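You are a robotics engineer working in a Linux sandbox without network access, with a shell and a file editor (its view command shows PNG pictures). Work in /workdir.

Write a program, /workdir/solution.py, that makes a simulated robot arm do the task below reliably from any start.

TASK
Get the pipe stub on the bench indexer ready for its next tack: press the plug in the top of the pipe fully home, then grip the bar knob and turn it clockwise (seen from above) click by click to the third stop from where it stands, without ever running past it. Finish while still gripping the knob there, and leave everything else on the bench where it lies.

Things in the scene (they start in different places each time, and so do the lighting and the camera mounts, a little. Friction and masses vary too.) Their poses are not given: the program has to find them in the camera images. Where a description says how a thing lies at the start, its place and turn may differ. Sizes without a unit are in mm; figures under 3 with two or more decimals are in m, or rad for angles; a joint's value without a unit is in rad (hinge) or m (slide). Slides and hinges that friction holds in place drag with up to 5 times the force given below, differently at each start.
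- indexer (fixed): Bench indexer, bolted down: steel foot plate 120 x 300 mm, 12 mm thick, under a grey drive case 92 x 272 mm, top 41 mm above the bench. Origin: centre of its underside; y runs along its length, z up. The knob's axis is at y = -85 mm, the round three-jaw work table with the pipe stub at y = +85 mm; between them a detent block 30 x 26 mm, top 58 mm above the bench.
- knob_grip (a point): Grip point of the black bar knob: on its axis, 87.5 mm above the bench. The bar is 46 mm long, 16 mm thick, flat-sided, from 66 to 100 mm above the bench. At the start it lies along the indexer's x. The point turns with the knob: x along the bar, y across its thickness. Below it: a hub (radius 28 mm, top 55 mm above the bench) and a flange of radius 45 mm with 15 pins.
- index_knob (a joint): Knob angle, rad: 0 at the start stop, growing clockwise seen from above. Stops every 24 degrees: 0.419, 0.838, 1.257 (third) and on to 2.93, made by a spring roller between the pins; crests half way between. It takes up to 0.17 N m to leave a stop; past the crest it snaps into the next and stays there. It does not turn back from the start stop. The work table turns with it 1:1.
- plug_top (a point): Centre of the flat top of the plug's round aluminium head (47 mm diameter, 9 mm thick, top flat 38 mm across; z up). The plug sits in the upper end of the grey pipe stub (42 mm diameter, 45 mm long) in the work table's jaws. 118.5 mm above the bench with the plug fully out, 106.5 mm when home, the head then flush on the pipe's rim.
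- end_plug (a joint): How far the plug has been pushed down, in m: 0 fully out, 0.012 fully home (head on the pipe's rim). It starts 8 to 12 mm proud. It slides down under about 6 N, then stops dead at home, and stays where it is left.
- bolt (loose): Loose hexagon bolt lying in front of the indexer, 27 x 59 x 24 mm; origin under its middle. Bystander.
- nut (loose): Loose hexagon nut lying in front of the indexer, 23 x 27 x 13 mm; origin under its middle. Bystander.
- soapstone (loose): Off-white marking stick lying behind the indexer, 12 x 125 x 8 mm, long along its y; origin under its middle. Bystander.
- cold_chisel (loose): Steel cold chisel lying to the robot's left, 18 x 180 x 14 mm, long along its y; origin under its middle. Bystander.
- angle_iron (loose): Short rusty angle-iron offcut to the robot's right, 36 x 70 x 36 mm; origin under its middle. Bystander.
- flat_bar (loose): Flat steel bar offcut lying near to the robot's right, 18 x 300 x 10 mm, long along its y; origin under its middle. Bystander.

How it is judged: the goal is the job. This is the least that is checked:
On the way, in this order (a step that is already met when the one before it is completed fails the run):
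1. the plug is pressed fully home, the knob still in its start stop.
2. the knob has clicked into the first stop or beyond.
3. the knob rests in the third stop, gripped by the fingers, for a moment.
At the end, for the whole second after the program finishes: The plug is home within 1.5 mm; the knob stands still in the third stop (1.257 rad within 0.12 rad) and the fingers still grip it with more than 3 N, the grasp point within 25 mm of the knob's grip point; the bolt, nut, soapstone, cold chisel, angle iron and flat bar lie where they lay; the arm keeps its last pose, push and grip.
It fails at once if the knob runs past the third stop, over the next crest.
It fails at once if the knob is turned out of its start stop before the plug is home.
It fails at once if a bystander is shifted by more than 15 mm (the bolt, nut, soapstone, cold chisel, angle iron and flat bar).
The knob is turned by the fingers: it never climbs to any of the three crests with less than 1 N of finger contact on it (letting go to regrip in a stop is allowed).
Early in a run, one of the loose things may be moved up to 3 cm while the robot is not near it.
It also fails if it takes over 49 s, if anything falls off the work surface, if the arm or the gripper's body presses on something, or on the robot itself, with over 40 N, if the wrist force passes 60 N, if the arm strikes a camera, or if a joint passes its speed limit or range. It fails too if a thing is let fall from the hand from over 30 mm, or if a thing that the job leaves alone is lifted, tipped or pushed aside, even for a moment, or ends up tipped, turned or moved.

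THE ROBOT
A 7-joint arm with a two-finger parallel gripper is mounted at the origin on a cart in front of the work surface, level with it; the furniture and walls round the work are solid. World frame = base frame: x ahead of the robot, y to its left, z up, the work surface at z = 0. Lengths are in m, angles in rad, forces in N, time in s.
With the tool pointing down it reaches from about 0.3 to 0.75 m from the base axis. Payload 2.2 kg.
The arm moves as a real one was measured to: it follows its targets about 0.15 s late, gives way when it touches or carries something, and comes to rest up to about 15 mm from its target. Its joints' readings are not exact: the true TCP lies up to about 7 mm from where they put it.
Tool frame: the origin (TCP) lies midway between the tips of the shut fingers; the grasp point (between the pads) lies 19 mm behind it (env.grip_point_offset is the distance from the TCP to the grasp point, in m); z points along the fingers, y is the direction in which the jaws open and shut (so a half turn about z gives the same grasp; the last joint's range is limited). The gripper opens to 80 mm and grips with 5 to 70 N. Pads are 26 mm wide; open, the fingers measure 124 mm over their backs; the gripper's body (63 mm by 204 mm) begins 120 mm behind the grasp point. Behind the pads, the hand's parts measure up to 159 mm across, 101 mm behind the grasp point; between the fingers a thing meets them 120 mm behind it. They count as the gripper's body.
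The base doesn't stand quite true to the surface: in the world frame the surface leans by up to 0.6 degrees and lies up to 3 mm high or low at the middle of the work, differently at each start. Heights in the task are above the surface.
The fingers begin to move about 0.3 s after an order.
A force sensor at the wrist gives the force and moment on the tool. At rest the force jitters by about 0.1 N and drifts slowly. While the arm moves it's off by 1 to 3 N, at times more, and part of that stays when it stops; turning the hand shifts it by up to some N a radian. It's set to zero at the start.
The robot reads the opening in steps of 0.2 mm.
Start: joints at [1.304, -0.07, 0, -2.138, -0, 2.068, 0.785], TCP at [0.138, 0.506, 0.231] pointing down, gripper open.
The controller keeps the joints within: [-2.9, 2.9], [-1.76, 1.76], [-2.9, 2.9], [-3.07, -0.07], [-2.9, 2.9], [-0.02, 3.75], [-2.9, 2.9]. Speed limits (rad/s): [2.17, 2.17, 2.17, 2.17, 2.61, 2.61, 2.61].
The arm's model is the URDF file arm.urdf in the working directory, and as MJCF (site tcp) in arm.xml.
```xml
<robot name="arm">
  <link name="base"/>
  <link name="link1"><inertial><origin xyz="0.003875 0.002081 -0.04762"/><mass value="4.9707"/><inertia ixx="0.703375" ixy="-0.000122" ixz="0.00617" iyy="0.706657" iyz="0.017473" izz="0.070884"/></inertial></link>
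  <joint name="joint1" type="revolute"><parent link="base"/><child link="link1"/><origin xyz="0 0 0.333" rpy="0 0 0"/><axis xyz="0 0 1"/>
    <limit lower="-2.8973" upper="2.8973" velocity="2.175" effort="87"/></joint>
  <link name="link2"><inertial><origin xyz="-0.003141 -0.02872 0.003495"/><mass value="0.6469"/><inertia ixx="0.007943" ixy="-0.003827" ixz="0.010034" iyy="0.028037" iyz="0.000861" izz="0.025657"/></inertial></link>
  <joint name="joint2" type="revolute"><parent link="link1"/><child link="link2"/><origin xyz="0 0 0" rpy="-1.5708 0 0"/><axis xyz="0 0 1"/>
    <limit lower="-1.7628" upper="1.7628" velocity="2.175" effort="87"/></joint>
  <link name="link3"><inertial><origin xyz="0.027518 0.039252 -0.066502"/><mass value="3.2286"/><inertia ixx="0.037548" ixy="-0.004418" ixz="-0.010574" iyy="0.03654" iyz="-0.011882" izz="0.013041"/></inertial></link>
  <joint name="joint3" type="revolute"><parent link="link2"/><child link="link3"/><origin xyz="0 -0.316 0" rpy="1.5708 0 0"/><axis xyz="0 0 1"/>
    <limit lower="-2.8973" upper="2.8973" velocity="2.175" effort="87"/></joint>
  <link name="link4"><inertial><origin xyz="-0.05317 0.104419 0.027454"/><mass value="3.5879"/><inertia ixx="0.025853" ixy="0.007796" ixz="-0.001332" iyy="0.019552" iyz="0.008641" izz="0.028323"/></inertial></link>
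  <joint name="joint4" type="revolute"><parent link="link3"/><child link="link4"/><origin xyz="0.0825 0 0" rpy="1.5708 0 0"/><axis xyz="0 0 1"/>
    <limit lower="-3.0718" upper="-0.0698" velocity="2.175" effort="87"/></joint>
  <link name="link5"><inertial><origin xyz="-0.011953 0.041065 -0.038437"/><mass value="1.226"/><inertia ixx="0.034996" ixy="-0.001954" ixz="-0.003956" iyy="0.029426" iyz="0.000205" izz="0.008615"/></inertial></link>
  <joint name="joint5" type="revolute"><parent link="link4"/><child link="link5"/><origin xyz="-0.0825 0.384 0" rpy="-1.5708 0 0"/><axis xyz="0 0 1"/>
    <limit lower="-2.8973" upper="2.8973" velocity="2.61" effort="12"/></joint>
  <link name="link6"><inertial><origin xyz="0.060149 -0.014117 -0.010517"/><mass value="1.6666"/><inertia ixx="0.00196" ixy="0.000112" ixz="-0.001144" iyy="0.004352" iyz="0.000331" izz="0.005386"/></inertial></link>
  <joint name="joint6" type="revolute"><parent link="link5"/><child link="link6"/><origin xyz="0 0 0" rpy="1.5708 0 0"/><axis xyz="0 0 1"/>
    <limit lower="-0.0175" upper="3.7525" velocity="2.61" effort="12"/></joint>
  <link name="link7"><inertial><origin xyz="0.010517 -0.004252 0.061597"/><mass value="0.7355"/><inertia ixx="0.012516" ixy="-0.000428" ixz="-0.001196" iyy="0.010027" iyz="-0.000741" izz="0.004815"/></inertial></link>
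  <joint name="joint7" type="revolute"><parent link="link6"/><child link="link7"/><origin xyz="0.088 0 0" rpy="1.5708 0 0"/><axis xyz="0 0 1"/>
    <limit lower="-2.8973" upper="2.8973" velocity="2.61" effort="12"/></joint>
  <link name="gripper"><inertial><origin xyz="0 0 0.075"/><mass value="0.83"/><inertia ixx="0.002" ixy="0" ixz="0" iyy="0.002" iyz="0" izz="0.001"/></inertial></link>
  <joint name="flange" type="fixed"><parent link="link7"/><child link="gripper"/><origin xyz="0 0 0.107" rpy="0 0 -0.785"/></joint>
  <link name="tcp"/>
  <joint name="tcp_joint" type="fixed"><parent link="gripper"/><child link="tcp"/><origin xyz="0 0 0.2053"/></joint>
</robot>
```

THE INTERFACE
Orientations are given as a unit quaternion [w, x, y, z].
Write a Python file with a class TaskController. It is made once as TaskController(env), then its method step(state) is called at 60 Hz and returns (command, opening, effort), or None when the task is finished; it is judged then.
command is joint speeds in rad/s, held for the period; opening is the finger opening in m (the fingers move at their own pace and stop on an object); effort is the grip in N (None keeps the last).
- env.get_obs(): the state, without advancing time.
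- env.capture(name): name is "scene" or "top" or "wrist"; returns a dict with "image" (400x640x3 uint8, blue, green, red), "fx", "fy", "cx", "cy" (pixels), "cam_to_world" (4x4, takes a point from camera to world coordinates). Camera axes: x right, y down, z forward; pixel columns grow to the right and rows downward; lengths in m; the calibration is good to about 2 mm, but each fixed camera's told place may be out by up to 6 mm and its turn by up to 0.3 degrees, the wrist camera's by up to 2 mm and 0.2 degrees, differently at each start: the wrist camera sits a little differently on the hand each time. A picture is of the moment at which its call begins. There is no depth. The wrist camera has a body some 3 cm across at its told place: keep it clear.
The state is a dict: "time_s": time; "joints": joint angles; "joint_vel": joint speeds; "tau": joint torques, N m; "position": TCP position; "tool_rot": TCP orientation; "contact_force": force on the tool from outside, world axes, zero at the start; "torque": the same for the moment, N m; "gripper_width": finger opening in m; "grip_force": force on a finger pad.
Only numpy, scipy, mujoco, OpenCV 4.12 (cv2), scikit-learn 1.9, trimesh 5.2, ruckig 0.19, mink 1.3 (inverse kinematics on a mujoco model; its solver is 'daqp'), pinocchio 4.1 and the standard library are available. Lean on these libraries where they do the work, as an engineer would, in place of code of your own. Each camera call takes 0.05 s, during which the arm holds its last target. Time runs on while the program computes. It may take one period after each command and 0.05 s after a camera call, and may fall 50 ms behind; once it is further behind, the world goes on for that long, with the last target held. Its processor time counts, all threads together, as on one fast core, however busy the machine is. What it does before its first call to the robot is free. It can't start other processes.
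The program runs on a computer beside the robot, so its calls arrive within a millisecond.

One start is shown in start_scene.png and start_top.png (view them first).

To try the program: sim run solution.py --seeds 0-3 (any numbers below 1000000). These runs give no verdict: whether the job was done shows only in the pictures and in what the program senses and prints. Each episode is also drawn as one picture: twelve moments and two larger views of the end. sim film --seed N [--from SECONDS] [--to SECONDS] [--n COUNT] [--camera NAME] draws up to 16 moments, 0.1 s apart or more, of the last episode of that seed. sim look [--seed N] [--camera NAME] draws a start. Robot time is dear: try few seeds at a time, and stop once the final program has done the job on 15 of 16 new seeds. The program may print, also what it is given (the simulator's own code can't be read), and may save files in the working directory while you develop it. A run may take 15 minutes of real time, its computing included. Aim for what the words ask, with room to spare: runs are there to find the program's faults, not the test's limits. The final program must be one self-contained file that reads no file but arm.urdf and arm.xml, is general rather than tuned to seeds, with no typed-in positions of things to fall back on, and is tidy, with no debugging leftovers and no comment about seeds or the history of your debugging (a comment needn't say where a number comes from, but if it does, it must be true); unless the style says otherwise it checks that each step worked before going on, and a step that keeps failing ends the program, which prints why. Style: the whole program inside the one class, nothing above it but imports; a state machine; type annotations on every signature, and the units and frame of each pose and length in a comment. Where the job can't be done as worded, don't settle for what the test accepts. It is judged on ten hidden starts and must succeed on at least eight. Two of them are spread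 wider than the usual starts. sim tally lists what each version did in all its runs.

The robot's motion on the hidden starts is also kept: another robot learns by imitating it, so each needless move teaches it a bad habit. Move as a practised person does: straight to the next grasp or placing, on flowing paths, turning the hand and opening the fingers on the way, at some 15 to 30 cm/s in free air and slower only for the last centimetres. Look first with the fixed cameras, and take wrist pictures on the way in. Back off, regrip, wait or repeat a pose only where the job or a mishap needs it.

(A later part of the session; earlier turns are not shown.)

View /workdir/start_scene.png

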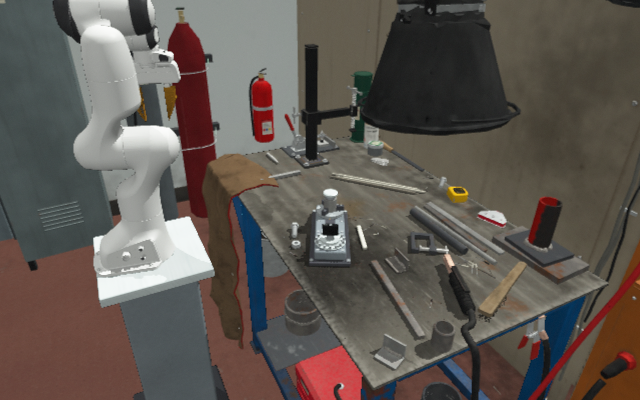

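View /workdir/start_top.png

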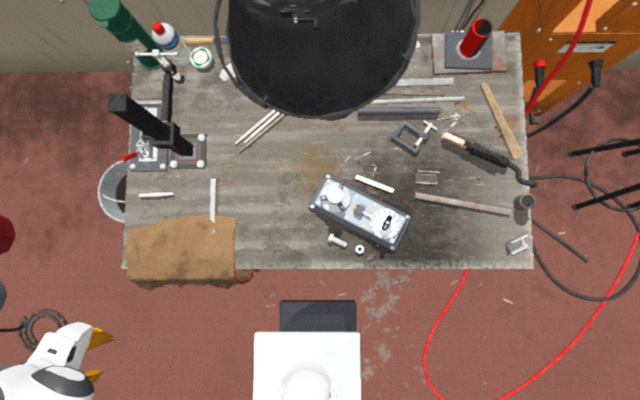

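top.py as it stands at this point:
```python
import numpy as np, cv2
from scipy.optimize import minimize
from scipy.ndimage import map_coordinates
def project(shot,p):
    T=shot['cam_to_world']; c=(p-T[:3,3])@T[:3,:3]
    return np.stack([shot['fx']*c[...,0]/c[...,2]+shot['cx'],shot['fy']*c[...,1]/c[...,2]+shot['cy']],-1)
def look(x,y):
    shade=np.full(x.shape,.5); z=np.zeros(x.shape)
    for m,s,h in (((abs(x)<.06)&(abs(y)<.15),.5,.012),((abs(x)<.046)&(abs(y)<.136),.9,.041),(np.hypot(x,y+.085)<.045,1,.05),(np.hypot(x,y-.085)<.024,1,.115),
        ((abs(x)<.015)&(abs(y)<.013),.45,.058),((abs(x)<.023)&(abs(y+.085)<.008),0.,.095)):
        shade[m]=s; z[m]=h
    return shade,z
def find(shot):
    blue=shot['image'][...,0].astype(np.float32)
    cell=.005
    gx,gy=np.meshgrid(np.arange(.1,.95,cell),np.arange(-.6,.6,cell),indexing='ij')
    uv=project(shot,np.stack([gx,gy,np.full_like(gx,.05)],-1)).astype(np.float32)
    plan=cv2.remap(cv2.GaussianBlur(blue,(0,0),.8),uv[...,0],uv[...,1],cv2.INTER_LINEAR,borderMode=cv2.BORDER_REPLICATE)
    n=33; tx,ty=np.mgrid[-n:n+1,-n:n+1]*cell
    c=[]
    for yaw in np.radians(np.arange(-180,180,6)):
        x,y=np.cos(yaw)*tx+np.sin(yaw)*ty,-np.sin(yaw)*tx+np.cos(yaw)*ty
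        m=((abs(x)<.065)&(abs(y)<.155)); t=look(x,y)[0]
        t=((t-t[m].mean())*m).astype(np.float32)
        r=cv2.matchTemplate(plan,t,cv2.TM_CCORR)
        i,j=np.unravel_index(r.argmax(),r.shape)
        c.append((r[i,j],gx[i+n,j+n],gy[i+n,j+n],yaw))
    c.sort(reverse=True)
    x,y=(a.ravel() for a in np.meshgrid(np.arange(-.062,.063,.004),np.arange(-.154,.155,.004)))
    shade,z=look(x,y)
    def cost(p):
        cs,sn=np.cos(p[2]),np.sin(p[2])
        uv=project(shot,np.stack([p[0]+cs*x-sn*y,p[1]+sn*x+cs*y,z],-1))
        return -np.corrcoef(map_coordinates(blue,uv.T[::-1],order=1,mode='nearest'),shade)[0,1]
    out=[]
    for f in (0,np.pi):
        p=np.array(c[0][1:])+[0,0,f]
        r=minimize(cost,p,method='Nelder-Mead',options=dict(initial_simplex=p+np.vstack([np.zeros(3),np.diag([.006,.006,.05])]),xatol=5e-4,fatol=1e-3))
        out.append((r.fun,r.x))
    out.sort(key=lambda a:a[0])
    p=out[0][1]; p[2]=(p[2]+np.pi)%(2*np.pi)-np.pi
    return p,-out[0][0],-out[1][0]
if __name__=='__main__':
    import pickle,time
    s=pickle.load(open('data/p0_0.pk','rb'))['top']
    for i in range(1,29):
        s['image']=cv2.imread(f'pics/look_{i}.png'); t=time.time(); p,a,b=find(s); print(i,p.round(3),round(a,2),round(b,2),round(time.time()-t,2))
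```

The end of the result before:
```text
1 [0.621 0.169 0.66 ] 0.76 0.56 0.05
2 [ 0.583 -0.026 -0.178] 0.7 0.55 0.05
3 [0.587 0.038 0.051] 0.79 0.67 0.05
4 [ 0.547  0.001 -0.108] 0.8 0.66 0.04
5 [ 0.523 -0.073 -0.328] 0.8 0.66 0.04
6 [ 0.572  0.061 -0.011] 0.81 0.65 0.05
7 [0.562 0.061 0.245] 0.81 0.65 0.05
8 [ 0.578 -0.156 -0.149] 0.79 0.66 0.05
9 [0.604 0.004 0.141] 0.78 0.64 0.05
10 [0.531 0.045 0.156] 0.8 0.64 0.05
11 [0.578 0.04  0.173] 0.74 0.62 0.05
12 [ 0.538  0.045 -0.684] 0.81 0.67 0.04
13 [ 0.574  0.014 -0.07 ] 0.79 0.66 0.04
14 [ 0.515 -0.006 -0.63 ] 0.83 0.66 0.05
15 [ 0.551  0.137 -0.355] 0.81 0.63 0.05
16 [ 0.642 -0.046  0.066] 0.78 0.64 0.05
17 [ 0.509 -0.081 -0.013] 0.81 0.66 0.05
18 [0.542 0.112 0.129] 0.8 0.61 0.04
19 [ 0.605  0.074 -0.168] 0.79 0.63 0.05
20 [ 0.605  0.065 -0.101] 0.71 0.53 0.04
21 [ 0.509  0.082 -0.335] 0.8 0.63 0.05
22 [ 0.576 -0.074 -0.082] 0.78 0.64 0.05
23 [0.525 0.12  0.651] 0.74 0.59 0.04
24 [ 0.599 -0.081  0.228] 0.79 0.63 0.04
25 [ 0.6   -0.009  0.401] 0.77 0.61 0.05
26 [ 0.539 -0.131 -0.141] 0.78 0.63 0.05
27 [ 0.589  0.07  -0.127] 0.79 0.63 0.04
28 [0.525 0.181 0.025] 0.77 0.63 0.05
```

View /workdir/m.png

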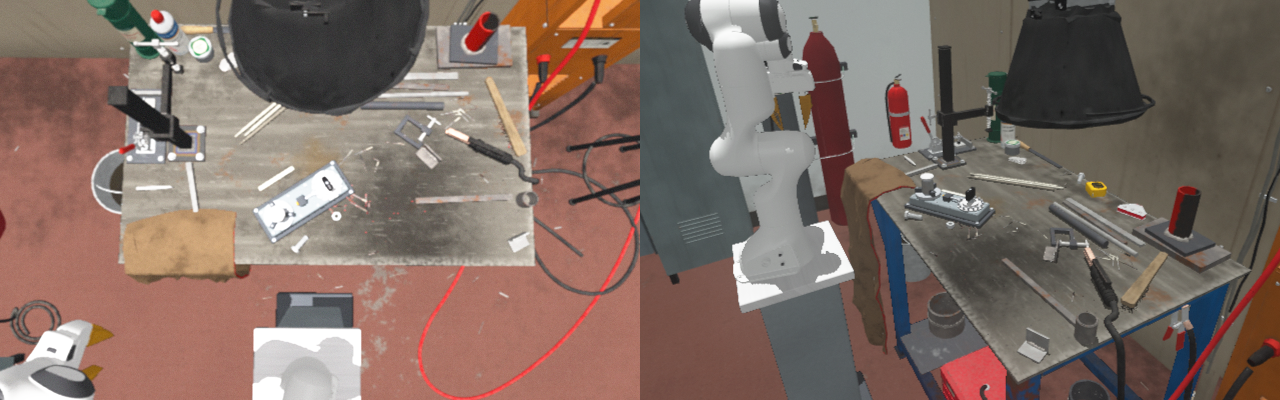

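```bash
cd /workdir; python - <<'E'
import pickle,numpy as np
d=pickle.load(open('data/p0_0.pk','rb'))
def ray(s,u,v):
    T=s['cam_to_world'];return T[:3,3],T[:3,:3]@np.array([(u-s['cx'])/s['fx'],(v-s['cy'])/s['fy'],1])
def tri(a,b):
    (o,r),(p,q)=ray(d['top'],*a),ray(d['scene'],*b)
    t=np.linalg.lstsq(np.c_[r,-q],p-o,rcond=None)[0];return o+t[0]*r,p+t[1]*q
print(tri((326,18),(433,110)),tri((117,95),(305,47)))
for z in (.42,.47,.52):
    o,r=ray(d['top'],326,113);print(o+r*(z-o[2])/r[2])
E
cat > probe1.py <<'E'
import numpy as np, pickle, cv2, os, mujoco, mink, time
from scipy.spatial.transform import Rotation as Ro
E
sed '/^if __name__/,$d' top.py >> probe1.py
cat >> probe1.py <<'E'
class TaskController:
    def __init__(s, env):
        s.env=env; s.m=mujoco.MjModel.from_xml_path('arm.xml'); s.c=mink.Configuration(s.m)
        s.t=mink.FrameTask('tcp','site',1.,1.); s.pt=mink.PostureTask(s.m,np.array([0,0,.02,0,0,0,0]))
        s.g=None; s.log=[]; s.shots=[]; s.open=.08; s.eff=30
    def cmd(s,p):
        R=Ro.from_euler('z',p[3]).as_matrix()@np.diag([1,-1,-1.])
        s.t.set_target(mink.SE3.from_rotation_and_translation(mink.SO3.from_matrix(R),p[:3]))
        q=s.c.q.copy()
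        for _ in range(2): s.c.integrate_inplace(mink.solve_ik(s.c,[s.t,s.pt],1/60,'daqp',1e-6),1/60)
        s.log.append(dict(s.st,qd=s.c.q.copy(),p=p.copy(),open=s.open)); s.p=p
        return (s.c.q-q)*60,s.open,s.eff
    def move(s,b,T,shots=()):
        a=s.p.copy(); n=int(T*60)
        for i in range(1,n+1):
            u=i/n; yield s.cmd(a+(b-a)*u**3*(10-15*u+6*u*u))
            if i in shots: s.snap()
    def snap(s): s.shots.append((s.env.get_obs(),s.env.capture('wrist')))
    def run(s):
        st=s.st; s.c.update(st['joints']); s.pt.set_target(st['joints'])
        s.p=np.r_[st['position'],1.304]; top=s.env.capture('top')
        p=find(top)[0]; print(p); a=np.array([-np.sin(p[2]),np.cos(p[2])])*.085
        s.open=0
        yield from s.move(np.r_[p[:2]+a,.18,p[2]],2.5,(80,100,120,140))
        yield from s.move(s.p,1.); s.snap()
        yield from s.move(np.r_[p[:2]+a,.145,p[2]],.8)
        yield from s.move(s.p,.7); s.snap(); s.open=.05
        yield from s.move(np.r_[p[:2]-a,.135,p[2]],1.3,(40,))
        yield from s.move(s.p,.7); s.snap()
        yield from s.move(s.p-[0,0,0,1.257],2)
        yield from s.move(s.p,.7); s.snap()
        pickle.dump(dict(log=s.log,shots=s.shots,p=p,top=top),open('data/p1_%d.pk'%len(os.listdir('data')),'wb'))
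    def step(s, st):
        s.st=st
        if s.g is None: s.g=s.run()
        return next(s.g,None)
E
sim run probe1.py --seeds 0; sim run probe1.py --seeds 20; ls data pics | grep -v look
```

```text
(array([ 0.98163975, -0.05537358,  0.30370958]), array([ 0.99046461, -0.06149953,  0.3081398 ])) (array([0.71971374, 0.37798307, 0.48775257]), array([0.72350858, 0.37623448, 0.48814256]))
[ 0.70127103 -0.05718416  0.42      ]
[ 0.68704904 -0.05763228  0.47      ]
[ 0.67282705 -0.05808041  0.52      ]
seed 0: ran (11.5 s)
  peaks (forces smoothed over 0.04 s; joint_speed as a share of its limit): {'wrist_N': 2.65, 'joint_speed': 0.44}
  printed:
    [0.5438228  0.0164371  0.55867128]
seed 0 drawn, picture: /workdir/pics/film_2_0.png
1 run
seed 20: ran (11.5 s)
  peaks (forces smoothed over 0.04 s; joint_speed as a share of its limit): {'wrist_N': 2.98, 'joint_speed': 0.44}
  printed:
    [ 0.59073714  0.03004783 -0.1188238 ]
seed 20 drawn, picture: /workdir/pics/film_3_20.png
1 run
data:
p0_0.pk
p1_1.pk
p1_2.pk

pics:
film_2_0.png
film_3_20.png
```

View /workdir/pics/film_3_20.png

```bash
cd /workdir; python - <<'E'
import pickle,numpy as np,cv2
rows=[]
for f in (1,2):
    d=pickle.load(open(f'data/p1_{f}.pk','rb'))
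    I=[s['image'] for _,s in d['shots']]
    cv2.imwrite(f'w{f}.png',np.vstack([np.hstack(I[3*i:3*i+3]) for i in range(3)]))
    from scipy.spatial.transform import Rotation as R
    for st,s in d['shots']:
        Rt=R.from_quat(st['tool_rot'],scalar_first=True).as_matrix()
        print(round(st['time_s'],2),(Rt.T@(s['cam_to_world'][:3,3]-st['position'])).round(4),R.from_matrix(Rt.T@s['cam_to_world'][:3,:3]).as_rotvec().round(4))
    for l in d['log'][::15]:
        print(round(l['time_s'],2),((l['position']-l['p'][:3])*1e3).round(1),((l['joints']-l['qd'])*1e3).round(0),l['contact_force'].round(1),l['torque'].round(2),round(l['gripper_width'],4))
E
python -c "import matplotlib; print(1)"
```

View /workdir/w1.png

View /workdir/w2.png

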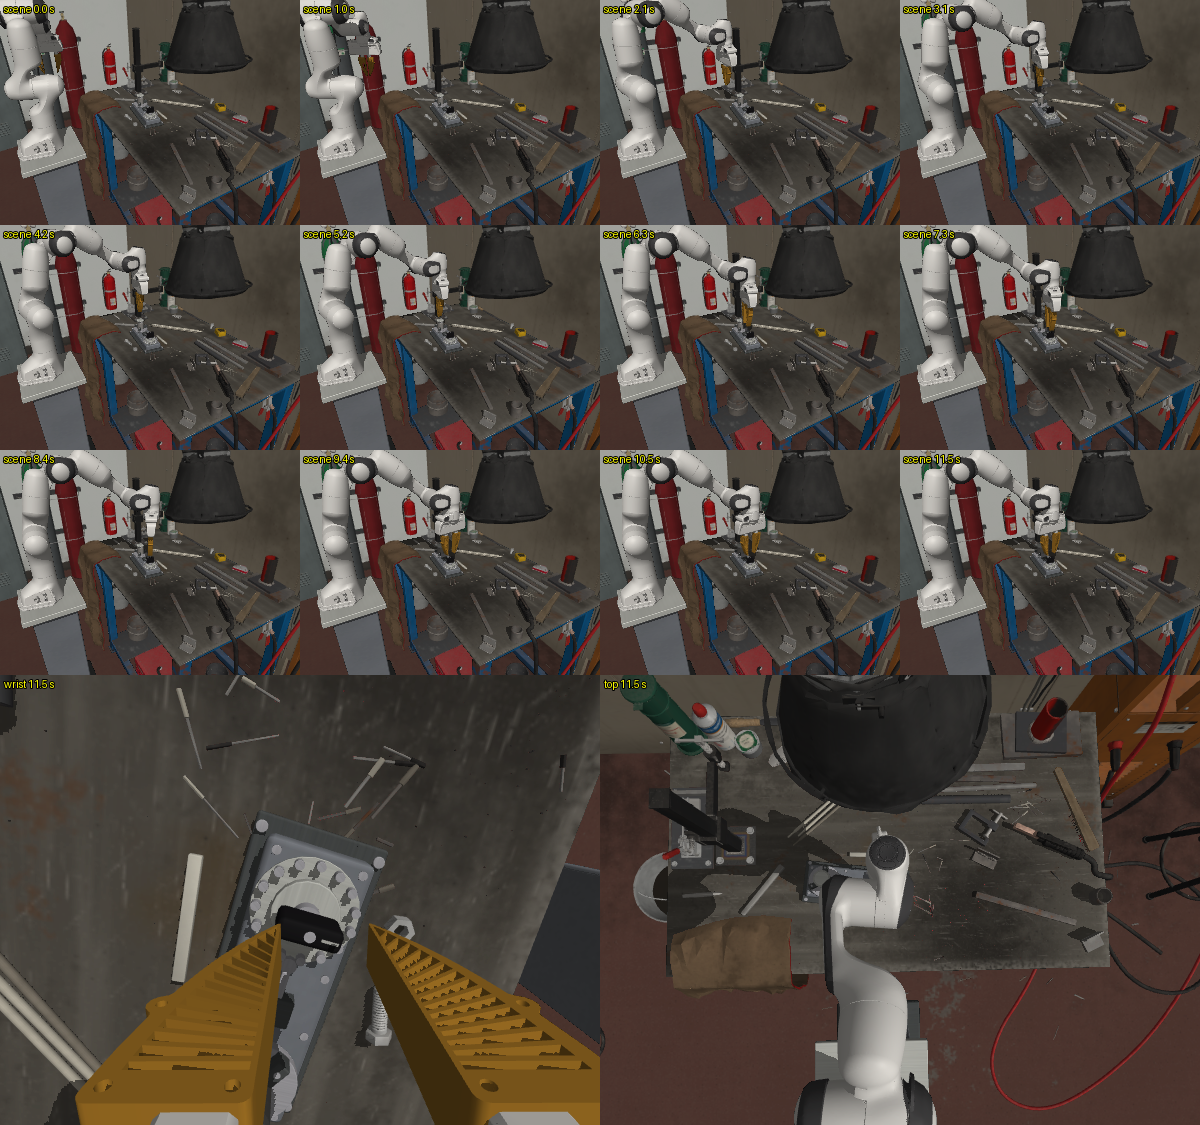

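```text
1.38 [ 0.0747 -0.0136 -0.1853] [-0.2016 -0.1992  1.5623]
1.77 [ 0.0747 -0.0136 -0.1853] [-0.2016 -0.1993  1.5623]
2.15 [ 0.0747 -0.0136 -0.1853] [-0.2017 -0.1993  1.5623]
2.53 [ 0.0747 -0.0136 -0.1853] [-0.2016 -0.1992  1.5623]
3.75 [ 0.0747 -0.0136 -0.1853] [-0.2016 -0.1992  1.5623]
5.3 [ 0.0747 -0.0136 -0.1853] [-0.2016 -0.1992  1.5623]
6.02 [ 0.0747 -0.0136 -0.1853] [-0.2016 -0.1992  1.5623]
7.4 [ 0.0747 -0.0136 -0.1853] [-0.2016 -0.1993  1.5623]
10.15 [ 0.0747 -0.0136 -0.1853] [-0.2017 -0.1993  1.5623]
0.0 [-0.  0.  0.] [ 0.  1.  0.  1.  0. -1.  0.] [0. 0. 0.] [-0.   -0.   -0.01] 0.0804
0.3 [-3.7  4.3  0.5] [ 9.  9. -0. 12.  0. -4.  1.] [-0.2  0.   0.2] [0.01 0.03 0.  ] 0.0804
0.55 [-15.   20.4  -0.4] [ 43.  52.  -4.  60.  -0. -17.  10.] [-0.9  1.1 -1.3] [0.11 0.06 0.01] 0.0647
0.8 [-25.8  36.7  -0. ] [ 88.  92. -11. 106.   0. -38.  31.] [-1.4  1.2 -1.1] [ 0.15  0.04 -0.01] 0.0399
1.05 [-35.8  44.8   3.3] [138.  91. -21. 111.   0. -60.  49.] [-0.3  0.9  0.6] [0.12 0.01 0.01] 0.0149
1.3 [-41.7  48.2   4.6] [172.  50. -30.  70.  -0. -62.  64.] [-2.3 -0.2 -0.6] [ 0.08 -0.06  0.  ] 0.0005
1.6 [-38.3  39.7   4.5] [153. -13. -33.   6.  -1. -49.  54.] [0.1 2.1 0.3] [ 0.1  -0.01  0.  ] 0.0005
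1.9 [-31.4  21.8   6.2] [ 99. -68. -33. -51.  -1. -24.  27.] [ 2.6 -3.4 -0. ] [-0.37 -0.2  -0.02] 0.0005
2.15 [-30.2  22.3   5.5] [ 92. -75. -33. -66.  -1. -11.  25.] [-0.5  1.  -0.7] [ 0.01 -0.02 -0.01] 0.0005
2.45 [-15.4   7.4   1.6] [ 47. -36. -27. -35.  -1.  -8.  16.] [ 0.5  0.7 -0.6] [ 0.02 -0.04 -0.01] 0.0005
2.75 [-6.  -0.9  0.4] [ 22. -12. -22. -11.  -1.  -8.  15.] [ 0.6 -0.2 -0.6] [-0.01 -0.04  0.01] 0.0005
3.0 [-5.5  0.1  0.4] [ 21. -10. -19.  -9.  -1.  -8.  15.] [ 0.6 -0.5 -0.1] [ 0.01 -0.02  0.  ] 0.0005
3.25 [-5.5 -0.   0.4] [ 20. -10. -19.  -9.  -1.  -8.  15.] [ 0.7 -0.4 -0.1] [ 0.01 -0.02 -0.01] 0.0005
3.5 [-5.4 -0.   0.4] [ 20. -10. -19.  -9.  -0.  -8.  15.] [ 0.7 -0.2 -0.1] [ 0.01 -0.01 -0.  ] 0.0005
3.75 [-5.5 -0.   0.4] [ 20. -10. -19.  -9.  -1.  -8.  15.] [ 0.7 -0.2 -0.3] [ 0.   -0.03 -0.01] 0.0005
4.05 [-5.5 -0.1  7.6] [ 20. -20. -19.   0.  -1. -27.  15.] [ 0.6 -0.3  0.1] [ 0.03 -0.03 -0.01] 0.0005
4.3 [-6.1 -0.2 16.3] [ 20. -28. -19.  18.  -1. -62.  15.] [ 0.9 -0.6  0.8] [ 0.02 -0.05  0.01] 0.0005
4.55 [-5.8 -0.3  3.8] [ 20.  -5. -19.  10.  -1. -38.  15.] [ 1.2  0.6 -1.2] [ 0.03 -0.05  0.01] 0.0005
4.8 [-4.5 -0.1  0.3] [ 20.   2. -19.   8.  -1. -27.  15.] [ 0.4 -0.3 -0.1] [ 0.02 -0.03 -0.01] 0.0005
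5.05 [-4.4 -0.1  0.4] [ 20.   2. -19.   8.  -1. -26.  15.] [ 0.2 -0.3 -0.1] [ 0.02 -0.04 -0.  ] 0.0005
5.3 [-4.3 -0.1  0.4] [ 20.   2. -19.   8.  -1. -26.  15.] [ 0.5 -0.2 -0.2] [ 0.02 -0.04 -0.01] 0.0005
5.6 [-9.7  8.2  1. ] [ 38. -10. -19.  -5.  -1. -25.  34.] [0.1 0.1 0.1] [ 0.07 -0.01 -0.01] 0.0005
5.85 [-25.   26.9   4.4] [ 76. -59. -19. -59.  -1. -11.  77.] [ 0.3  0.1 -0.3] [ 0.14  0.06 -0.  ] 0.0162
6.15 [-24.5  22.2   5.6] [ 60. -74. -19. -82.  -1.   8.  67.] [ 0.4 -1.3  1.2] [-0.16 -0.08 -0.01] 0.046
6.4 [-20.2  21.6   3.9] [ 55. -71. -19. -90.  -1.  28.  60.] [ 0.2 -0.1 -1. ] [ 0.02  0.01 -0.  ] 0.05
6.65 [-3.9  0.4  0.4] [ 20. -26. -19. -41.  -1.  35.  24.] [ 1.7 -1.5 -0.3] [-0.11 -0.04 -0.01] 0.05
6.9 [ 1.3 -0.4 -0.8] [ 17. -10. -16. -21.  -1.  31.  18.] [ 0.1 -0.1  0.9] [ 0.05  0.03 -0.01] 0.05
7.15 [ 1.3  0.1 -0.5] [ 17.  -9. -15. -20.  -1.  29.  18.] [ 0.3 -0.1  0. ] [ 0.04  0.04 -0.01] 0.05
7.4 [ 1.2  0.1 -0.5] [ 17.  -9. -15. -20.  -1.  29.  18.] [ 0.4 -0.2  0.1] [ 0.03  0.04 -0.01] 0.05
7.7 [ 1.2  0.1 -0.5] [ 17.  -9. -15. -20.  -1.  29.  -6.] [ 0.4 -0.2  0.1] [0.01 0.04 0.  ] 0.05
7.95 [ 1.2 -0.4 -0.5] [  16.   -9.  -15.  -20.   -1.   29. -103.] [ 0.3 -0.1  0.2] [0.03 0.04 0.02] 0.05
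8.2 [ 1.1 -0.6 -0.6] [  15.   -9.  -15.  -20.   -1.   29. -193.] [-0.2 -0.   0.3] [0.01 0.02 0.  ] 0.05
8.45 [ 1.  -0.5 -0.6] [  15.   -9.  -15.  -20.   -1.   29. -245.] [-0.5 -0.8  0.4] [0.04 0.01 0.01] 0.05
8.7 [ 0.8 -0.5 -0.6] [  15.   -9.  -15.  -20.   -1.   28. -243.] [ 0.6 -2.   0.5] [ 0.04  0.02 -0.  ] 0.05
8.95 [ 0.6 -0.5 -0.7] [  15.   -9.  -15.  -20.   -1.   27. -187.] [-1.2 -2.2 -0.5] [ 0.05  0.   -0.03] 0.05
9.2 [ 0.4 -0.5 -0.8] [  15.   -9.  -15.  -20.   -1.   27. -100.] [ 0.8 -2.1 -0.3] [ 0.05 -0.01 -0.03] 0.05
9.45 [ 0.3 -0.5 -0.8] [ 15.  -9. -15. -20.  -1.  26. -30.] [ 0.5 -1.4  0.2] [ 0.07 -0.02 -0.03] 0.05
9.7 [ 0.3 -0.5 -0.8] [ 15.  -9. -15. -20.  -1.  26. -13.] [ 0.5 -1.7  0. ] [ 0.06 -0.01 -0.02] 0.05
9.95 [ 0.3 -0.5 -0.8] [ 15.  -9. -15. -20.  -1.  26. -11.] [ 0.5 -1.6  0.2] [ 0.05 -0.02 -0.01] 0.05
1.38 [ 0.0747 -0.0136 -0.1853] [-0.2016 -0.1992  1.5624]
1.77 [ 0.0747 -0.0136 -0.1853] [-0.2016 -0.1993  1.5624]
2.15 [ 0.0747 -0.0136 -0.1853] [-0.2016 -0.1993  1.5624]
2.53 [ 0.0747 -0.0136 -0.1853] [-0.2017 -0.1993  1.5624]
3.75 [ 0.0747 -0.0136 -0.1853] [-0.2016 -0.1992  1.5623]
5.3 [ 0.0747 -0.0136 -0.1853] [-0.2017 -0.1993  1.5623]
6.02 [ 0.0747 -0.0136 -0.1853] [-0.2017 -0.1993  1.5623]
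7.4 [ 0.0747 -0.0136 -0.1853] [-0.2016 -0.1993  1.5624]
10.15 [ 0.0747 -0.0136 -0.1853] [-0.2016 -0.1993  1.5623]
0.0 [-0.  0.  0.] [ 0.  1.  0.  1. -0. -1. -0.] [0. 0. 0.] [0. 0. 0.] 0.0804
0.3 [-4.7  4.   0.5] [11.  8. -0. 11. -0. -3. -4.] [0.  0.1 0.6] [0.   0.01 0.01] 0.0804
0.55 [-19.   18.7   0.1] [ 51.  42.  -5.  50.   0. -15. -22.] [-1.8  0.9 -0.6] [0.11 0.1  0.02] 0.0647
0.8 [-32.5  33.4   0.1] [101.  71. -14.  84.   0. -36. -45.] [-1.6 -0.4 -0.5] [0.14 0.05 0.02] 0.0399
1.05 [-45.6  40.2   3.6] [149.  50. -25.  71.  -0. -57. -57.] [1.9 1.5 0.6] [0.12 0.02 0.01] 0.0149
1.3 [-52.9  42.6   4.9] [171.  -7. -33.  13.   0. -52. -70.] [ 0.5  1.9 -0.6] [ 0.15 -0.1   0.01] 0.0005
1.6 [-52.8  30.4   7.3] [139. -89. -35. -78.  -0. -21. -84.] [-0.9 -1.5  0.1] [0.05 0.09 0.01] 0.0005
1.9 [-38.8  16.5   6.7] [  87.  -98.  -35. -104.    0.    8.  -85.] [ 3.9  0.9 -0.9] [-0.29 -0.24 -0.01] 0.0005
2.15 [-34.7  18.    4.3] [  79.  -94.  -33. -115.    0.   28.  -75.] [2.4 0.  0.7] [0.08 0.01 0.02] 0.0005
2.45 [-12.2   5.1   0.1] [ 39. -47. -26. -70.  -0.  42. -45.] [ 0.9  0.8 -0.2] [0.08 0.02 0.02] 0.0005
2.75 [ 0.  -2.1 -0.9] [ 19. -16. -22. -30.  -0.  33. -20.] [ 1.3 -0.3  0.5] [0.03 0.02 0.02] 0.0005
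3.0 [ 0.3 -0.7 -0.5] [ 19. -13. -19. -24.   0.  28. -13.] [ 1.1 -0.4  0.3] [0.08 0.04 0.01] 0.0005
3.25 [ 0.2 -0.9 -0.5] [ 18. -13. -19. -24.  -0.  28. -12.] [ 0.9 -0.2  0.2] [0.05 0.02 0.02] 0.0005
3.5 [ 0.2 -0.9 -0.5] [ 18. -13. -19. -24.   0.  28. -12.] [ 0.8 -0.5  0.4] [0.07 0.03 0.02] 0.0005
3.75 [ 0.2 -0.9 -0.5] [ 18. -13. -19. -24.  -0.  28. -12.] [ 0.8 -0.5  0.3] [0.06 0.04 0.02] 0.0005
4.05 [ 0.1 -0.9  6.6] [ 18. -20. -19. -15.   0.  11. -12.] [ 1.2 -0.   0.4] [0.08 0.02 0.03] 0.0005
4.3 [-2.8 -1.5 14.7] [ 18. -24. -19.   6.  -0. -32. -12.] [ 1.   0.2 -0.3] [ 0.09 -0.01  0.03] 0.0005
4.55 [-5.9 -2.3  3.5] [ 18.  -4. -19.   9.  -0. -36. -12.] [1.4 1.6 0.4] [ 0.09 -0.06  0.03] 0.0005
4.8 [-4.8 -2.1 -0. ] [ 18.   2. -19.   8.   0. -27. -12.] [ 1.  -0.   0.4] [ 0.09 -0.05  0.02] 0.0005
5.05 [-4.7 -2.1  0. ] [ 18.   2. -19.   8.   0. -27. -12.] [ 0.8 -0.5  0.2] [ 0.1  -0.04  0.02] 0.0005
5.3 [-4.7 -2.1  0. ] [ 18.   2. -19.   8.   0. -27. -12.] [ 0.7 -0.4  0.2] [ 0.07 -0.05  0.03] 0.0005
5.6 [-3.3  7.7  0.6] [ 34.  10. -19.  21.  -0. -32.   5.] [ 0.4 -0.   0.3] [ 0.15 -0.03  0.02] 0.0005
5.85 [ 2.2 30.8 -0. ] [ 71.  37. -19.  60.   0. -48.  65.] [ 0.8  2.1 -0.2] [ 0.22 -0.06  0.02] 0.0162
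6.15 [ 4.9 24.1 -2.7] [ 61.  42. -19.  60.   0. -49.  68.] [ 0.8 -0.8  2.3] [-0.15 -0.06  0.03] 0.046
6.4 [ 3.  23.9 -1.4] [ 61.  29. -19.  44.   0. -44.  67.] [ 0.1  0.5 -0.6] [ 0.09 -0.07  0.02] 0.05
6.65 [-0.4 -0.4 -3.1] [ 20.  23. -19.  31.   0. -35.  25.] [ 0.6 -1.  -0. ] [-0.08 -0.04  0.02] 0.05
6.9 [-0.5 -0.3 -3.2] [ 16.  22. -15.  29.   0. -33.  18.] [ 0.8 -0.  -0. ] [ 0.12 -0.06  0.01] 0.05
7.15 [-0.4  0.3 -3. ] [ 16.  22. -14.  29.   0. -33.  18.] [ 0.9 -0.4 -0.1] [ 0.08 -0.05  0.04] 0.05
7.4 [-0.4  0.3 -3.1] [ 16.  22. -14.  29.   0. -33.  18.] [ 0.7 -0.4  0.1] [ 0.07 -0.04  0.02] 0.05
7.7 [-0.5  0.3 -3.1] [ 16.  22. -14.  29.   0. -33.  -6.] [ 0.8 -0.3 -0.2] [ 0.06 -0.06  0.02] 0.05
7.95 [-0.5 -0.1 -3.1] [  15.   22.  -14.   29.    0.  -33. -103.] [ 0.6 -0.1 -0.1] [ 0.06 -0.05  0.05] 0.05
8.2 [-0.5 -0.3 -3.1] [  15.   22.  -14.   29.   -0.  -33. -193.] [ 1.7 -0.3 -0.2] [ 0.08 -0.07  0.03] 0.05
8.45 [-0.6 -0.3 -3.1] [  15.   22.  -14.   29.    0.  -33. -245.] [ 1.3 -0.9  0.2] [ 0.1  -0.07  0.04] 0.05
8.7 [-0.6 -0.3 -3.2] [  15.   22.  -14.   29.    0.  -33. -243.] [ 0.6 -1.3 -0.8] [ 0.1  -0.09  0.02] 0.05
8.95 [-0.7 -0.3 -3.2] [  14.   22.  -14.   28.    0.  -33. -187.] [-0.1 -0.8  0.2] [ 0.11 -0.11  0.01] 0.05
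9.2 [-0.7 -0.2 -3.3] [  15.   22.  -14.   28.    0.  -33. -100.] [ 1.3 -0.6  0.5] [ 0.1  -0.14  0.02] 0.05
9.45 [-0.7 -0.3 -3.3] [ 14.  22. -14.  28.   0. -33. -30.] [ 0.8 -1.   0.2] [ 0.11 -0.14  0.02] 0.05
9.7 [-0.7 -0.2 -3.3] [ 15.  22. -14.  28.   0. -33. -13.] [ 0.8 -1.1  0.2] [ 0.1  -0.14  0.01] 0.05
9.95 [-0.8 -0.3 -3.3] [ 14.  22. -14.  28.   0. -33. -12.] [ 0.9 -1.2 -0. ] [ 0.1  -0.14  0.02] 0.05
Traceback (most recent call last):
  File "<string>", line 1, in <module>
    import matplotlib; print(1)
    ^^^^^^^^^^^^^^^^^
ModuleNotFoundError: No module named 'matplotlib'
```

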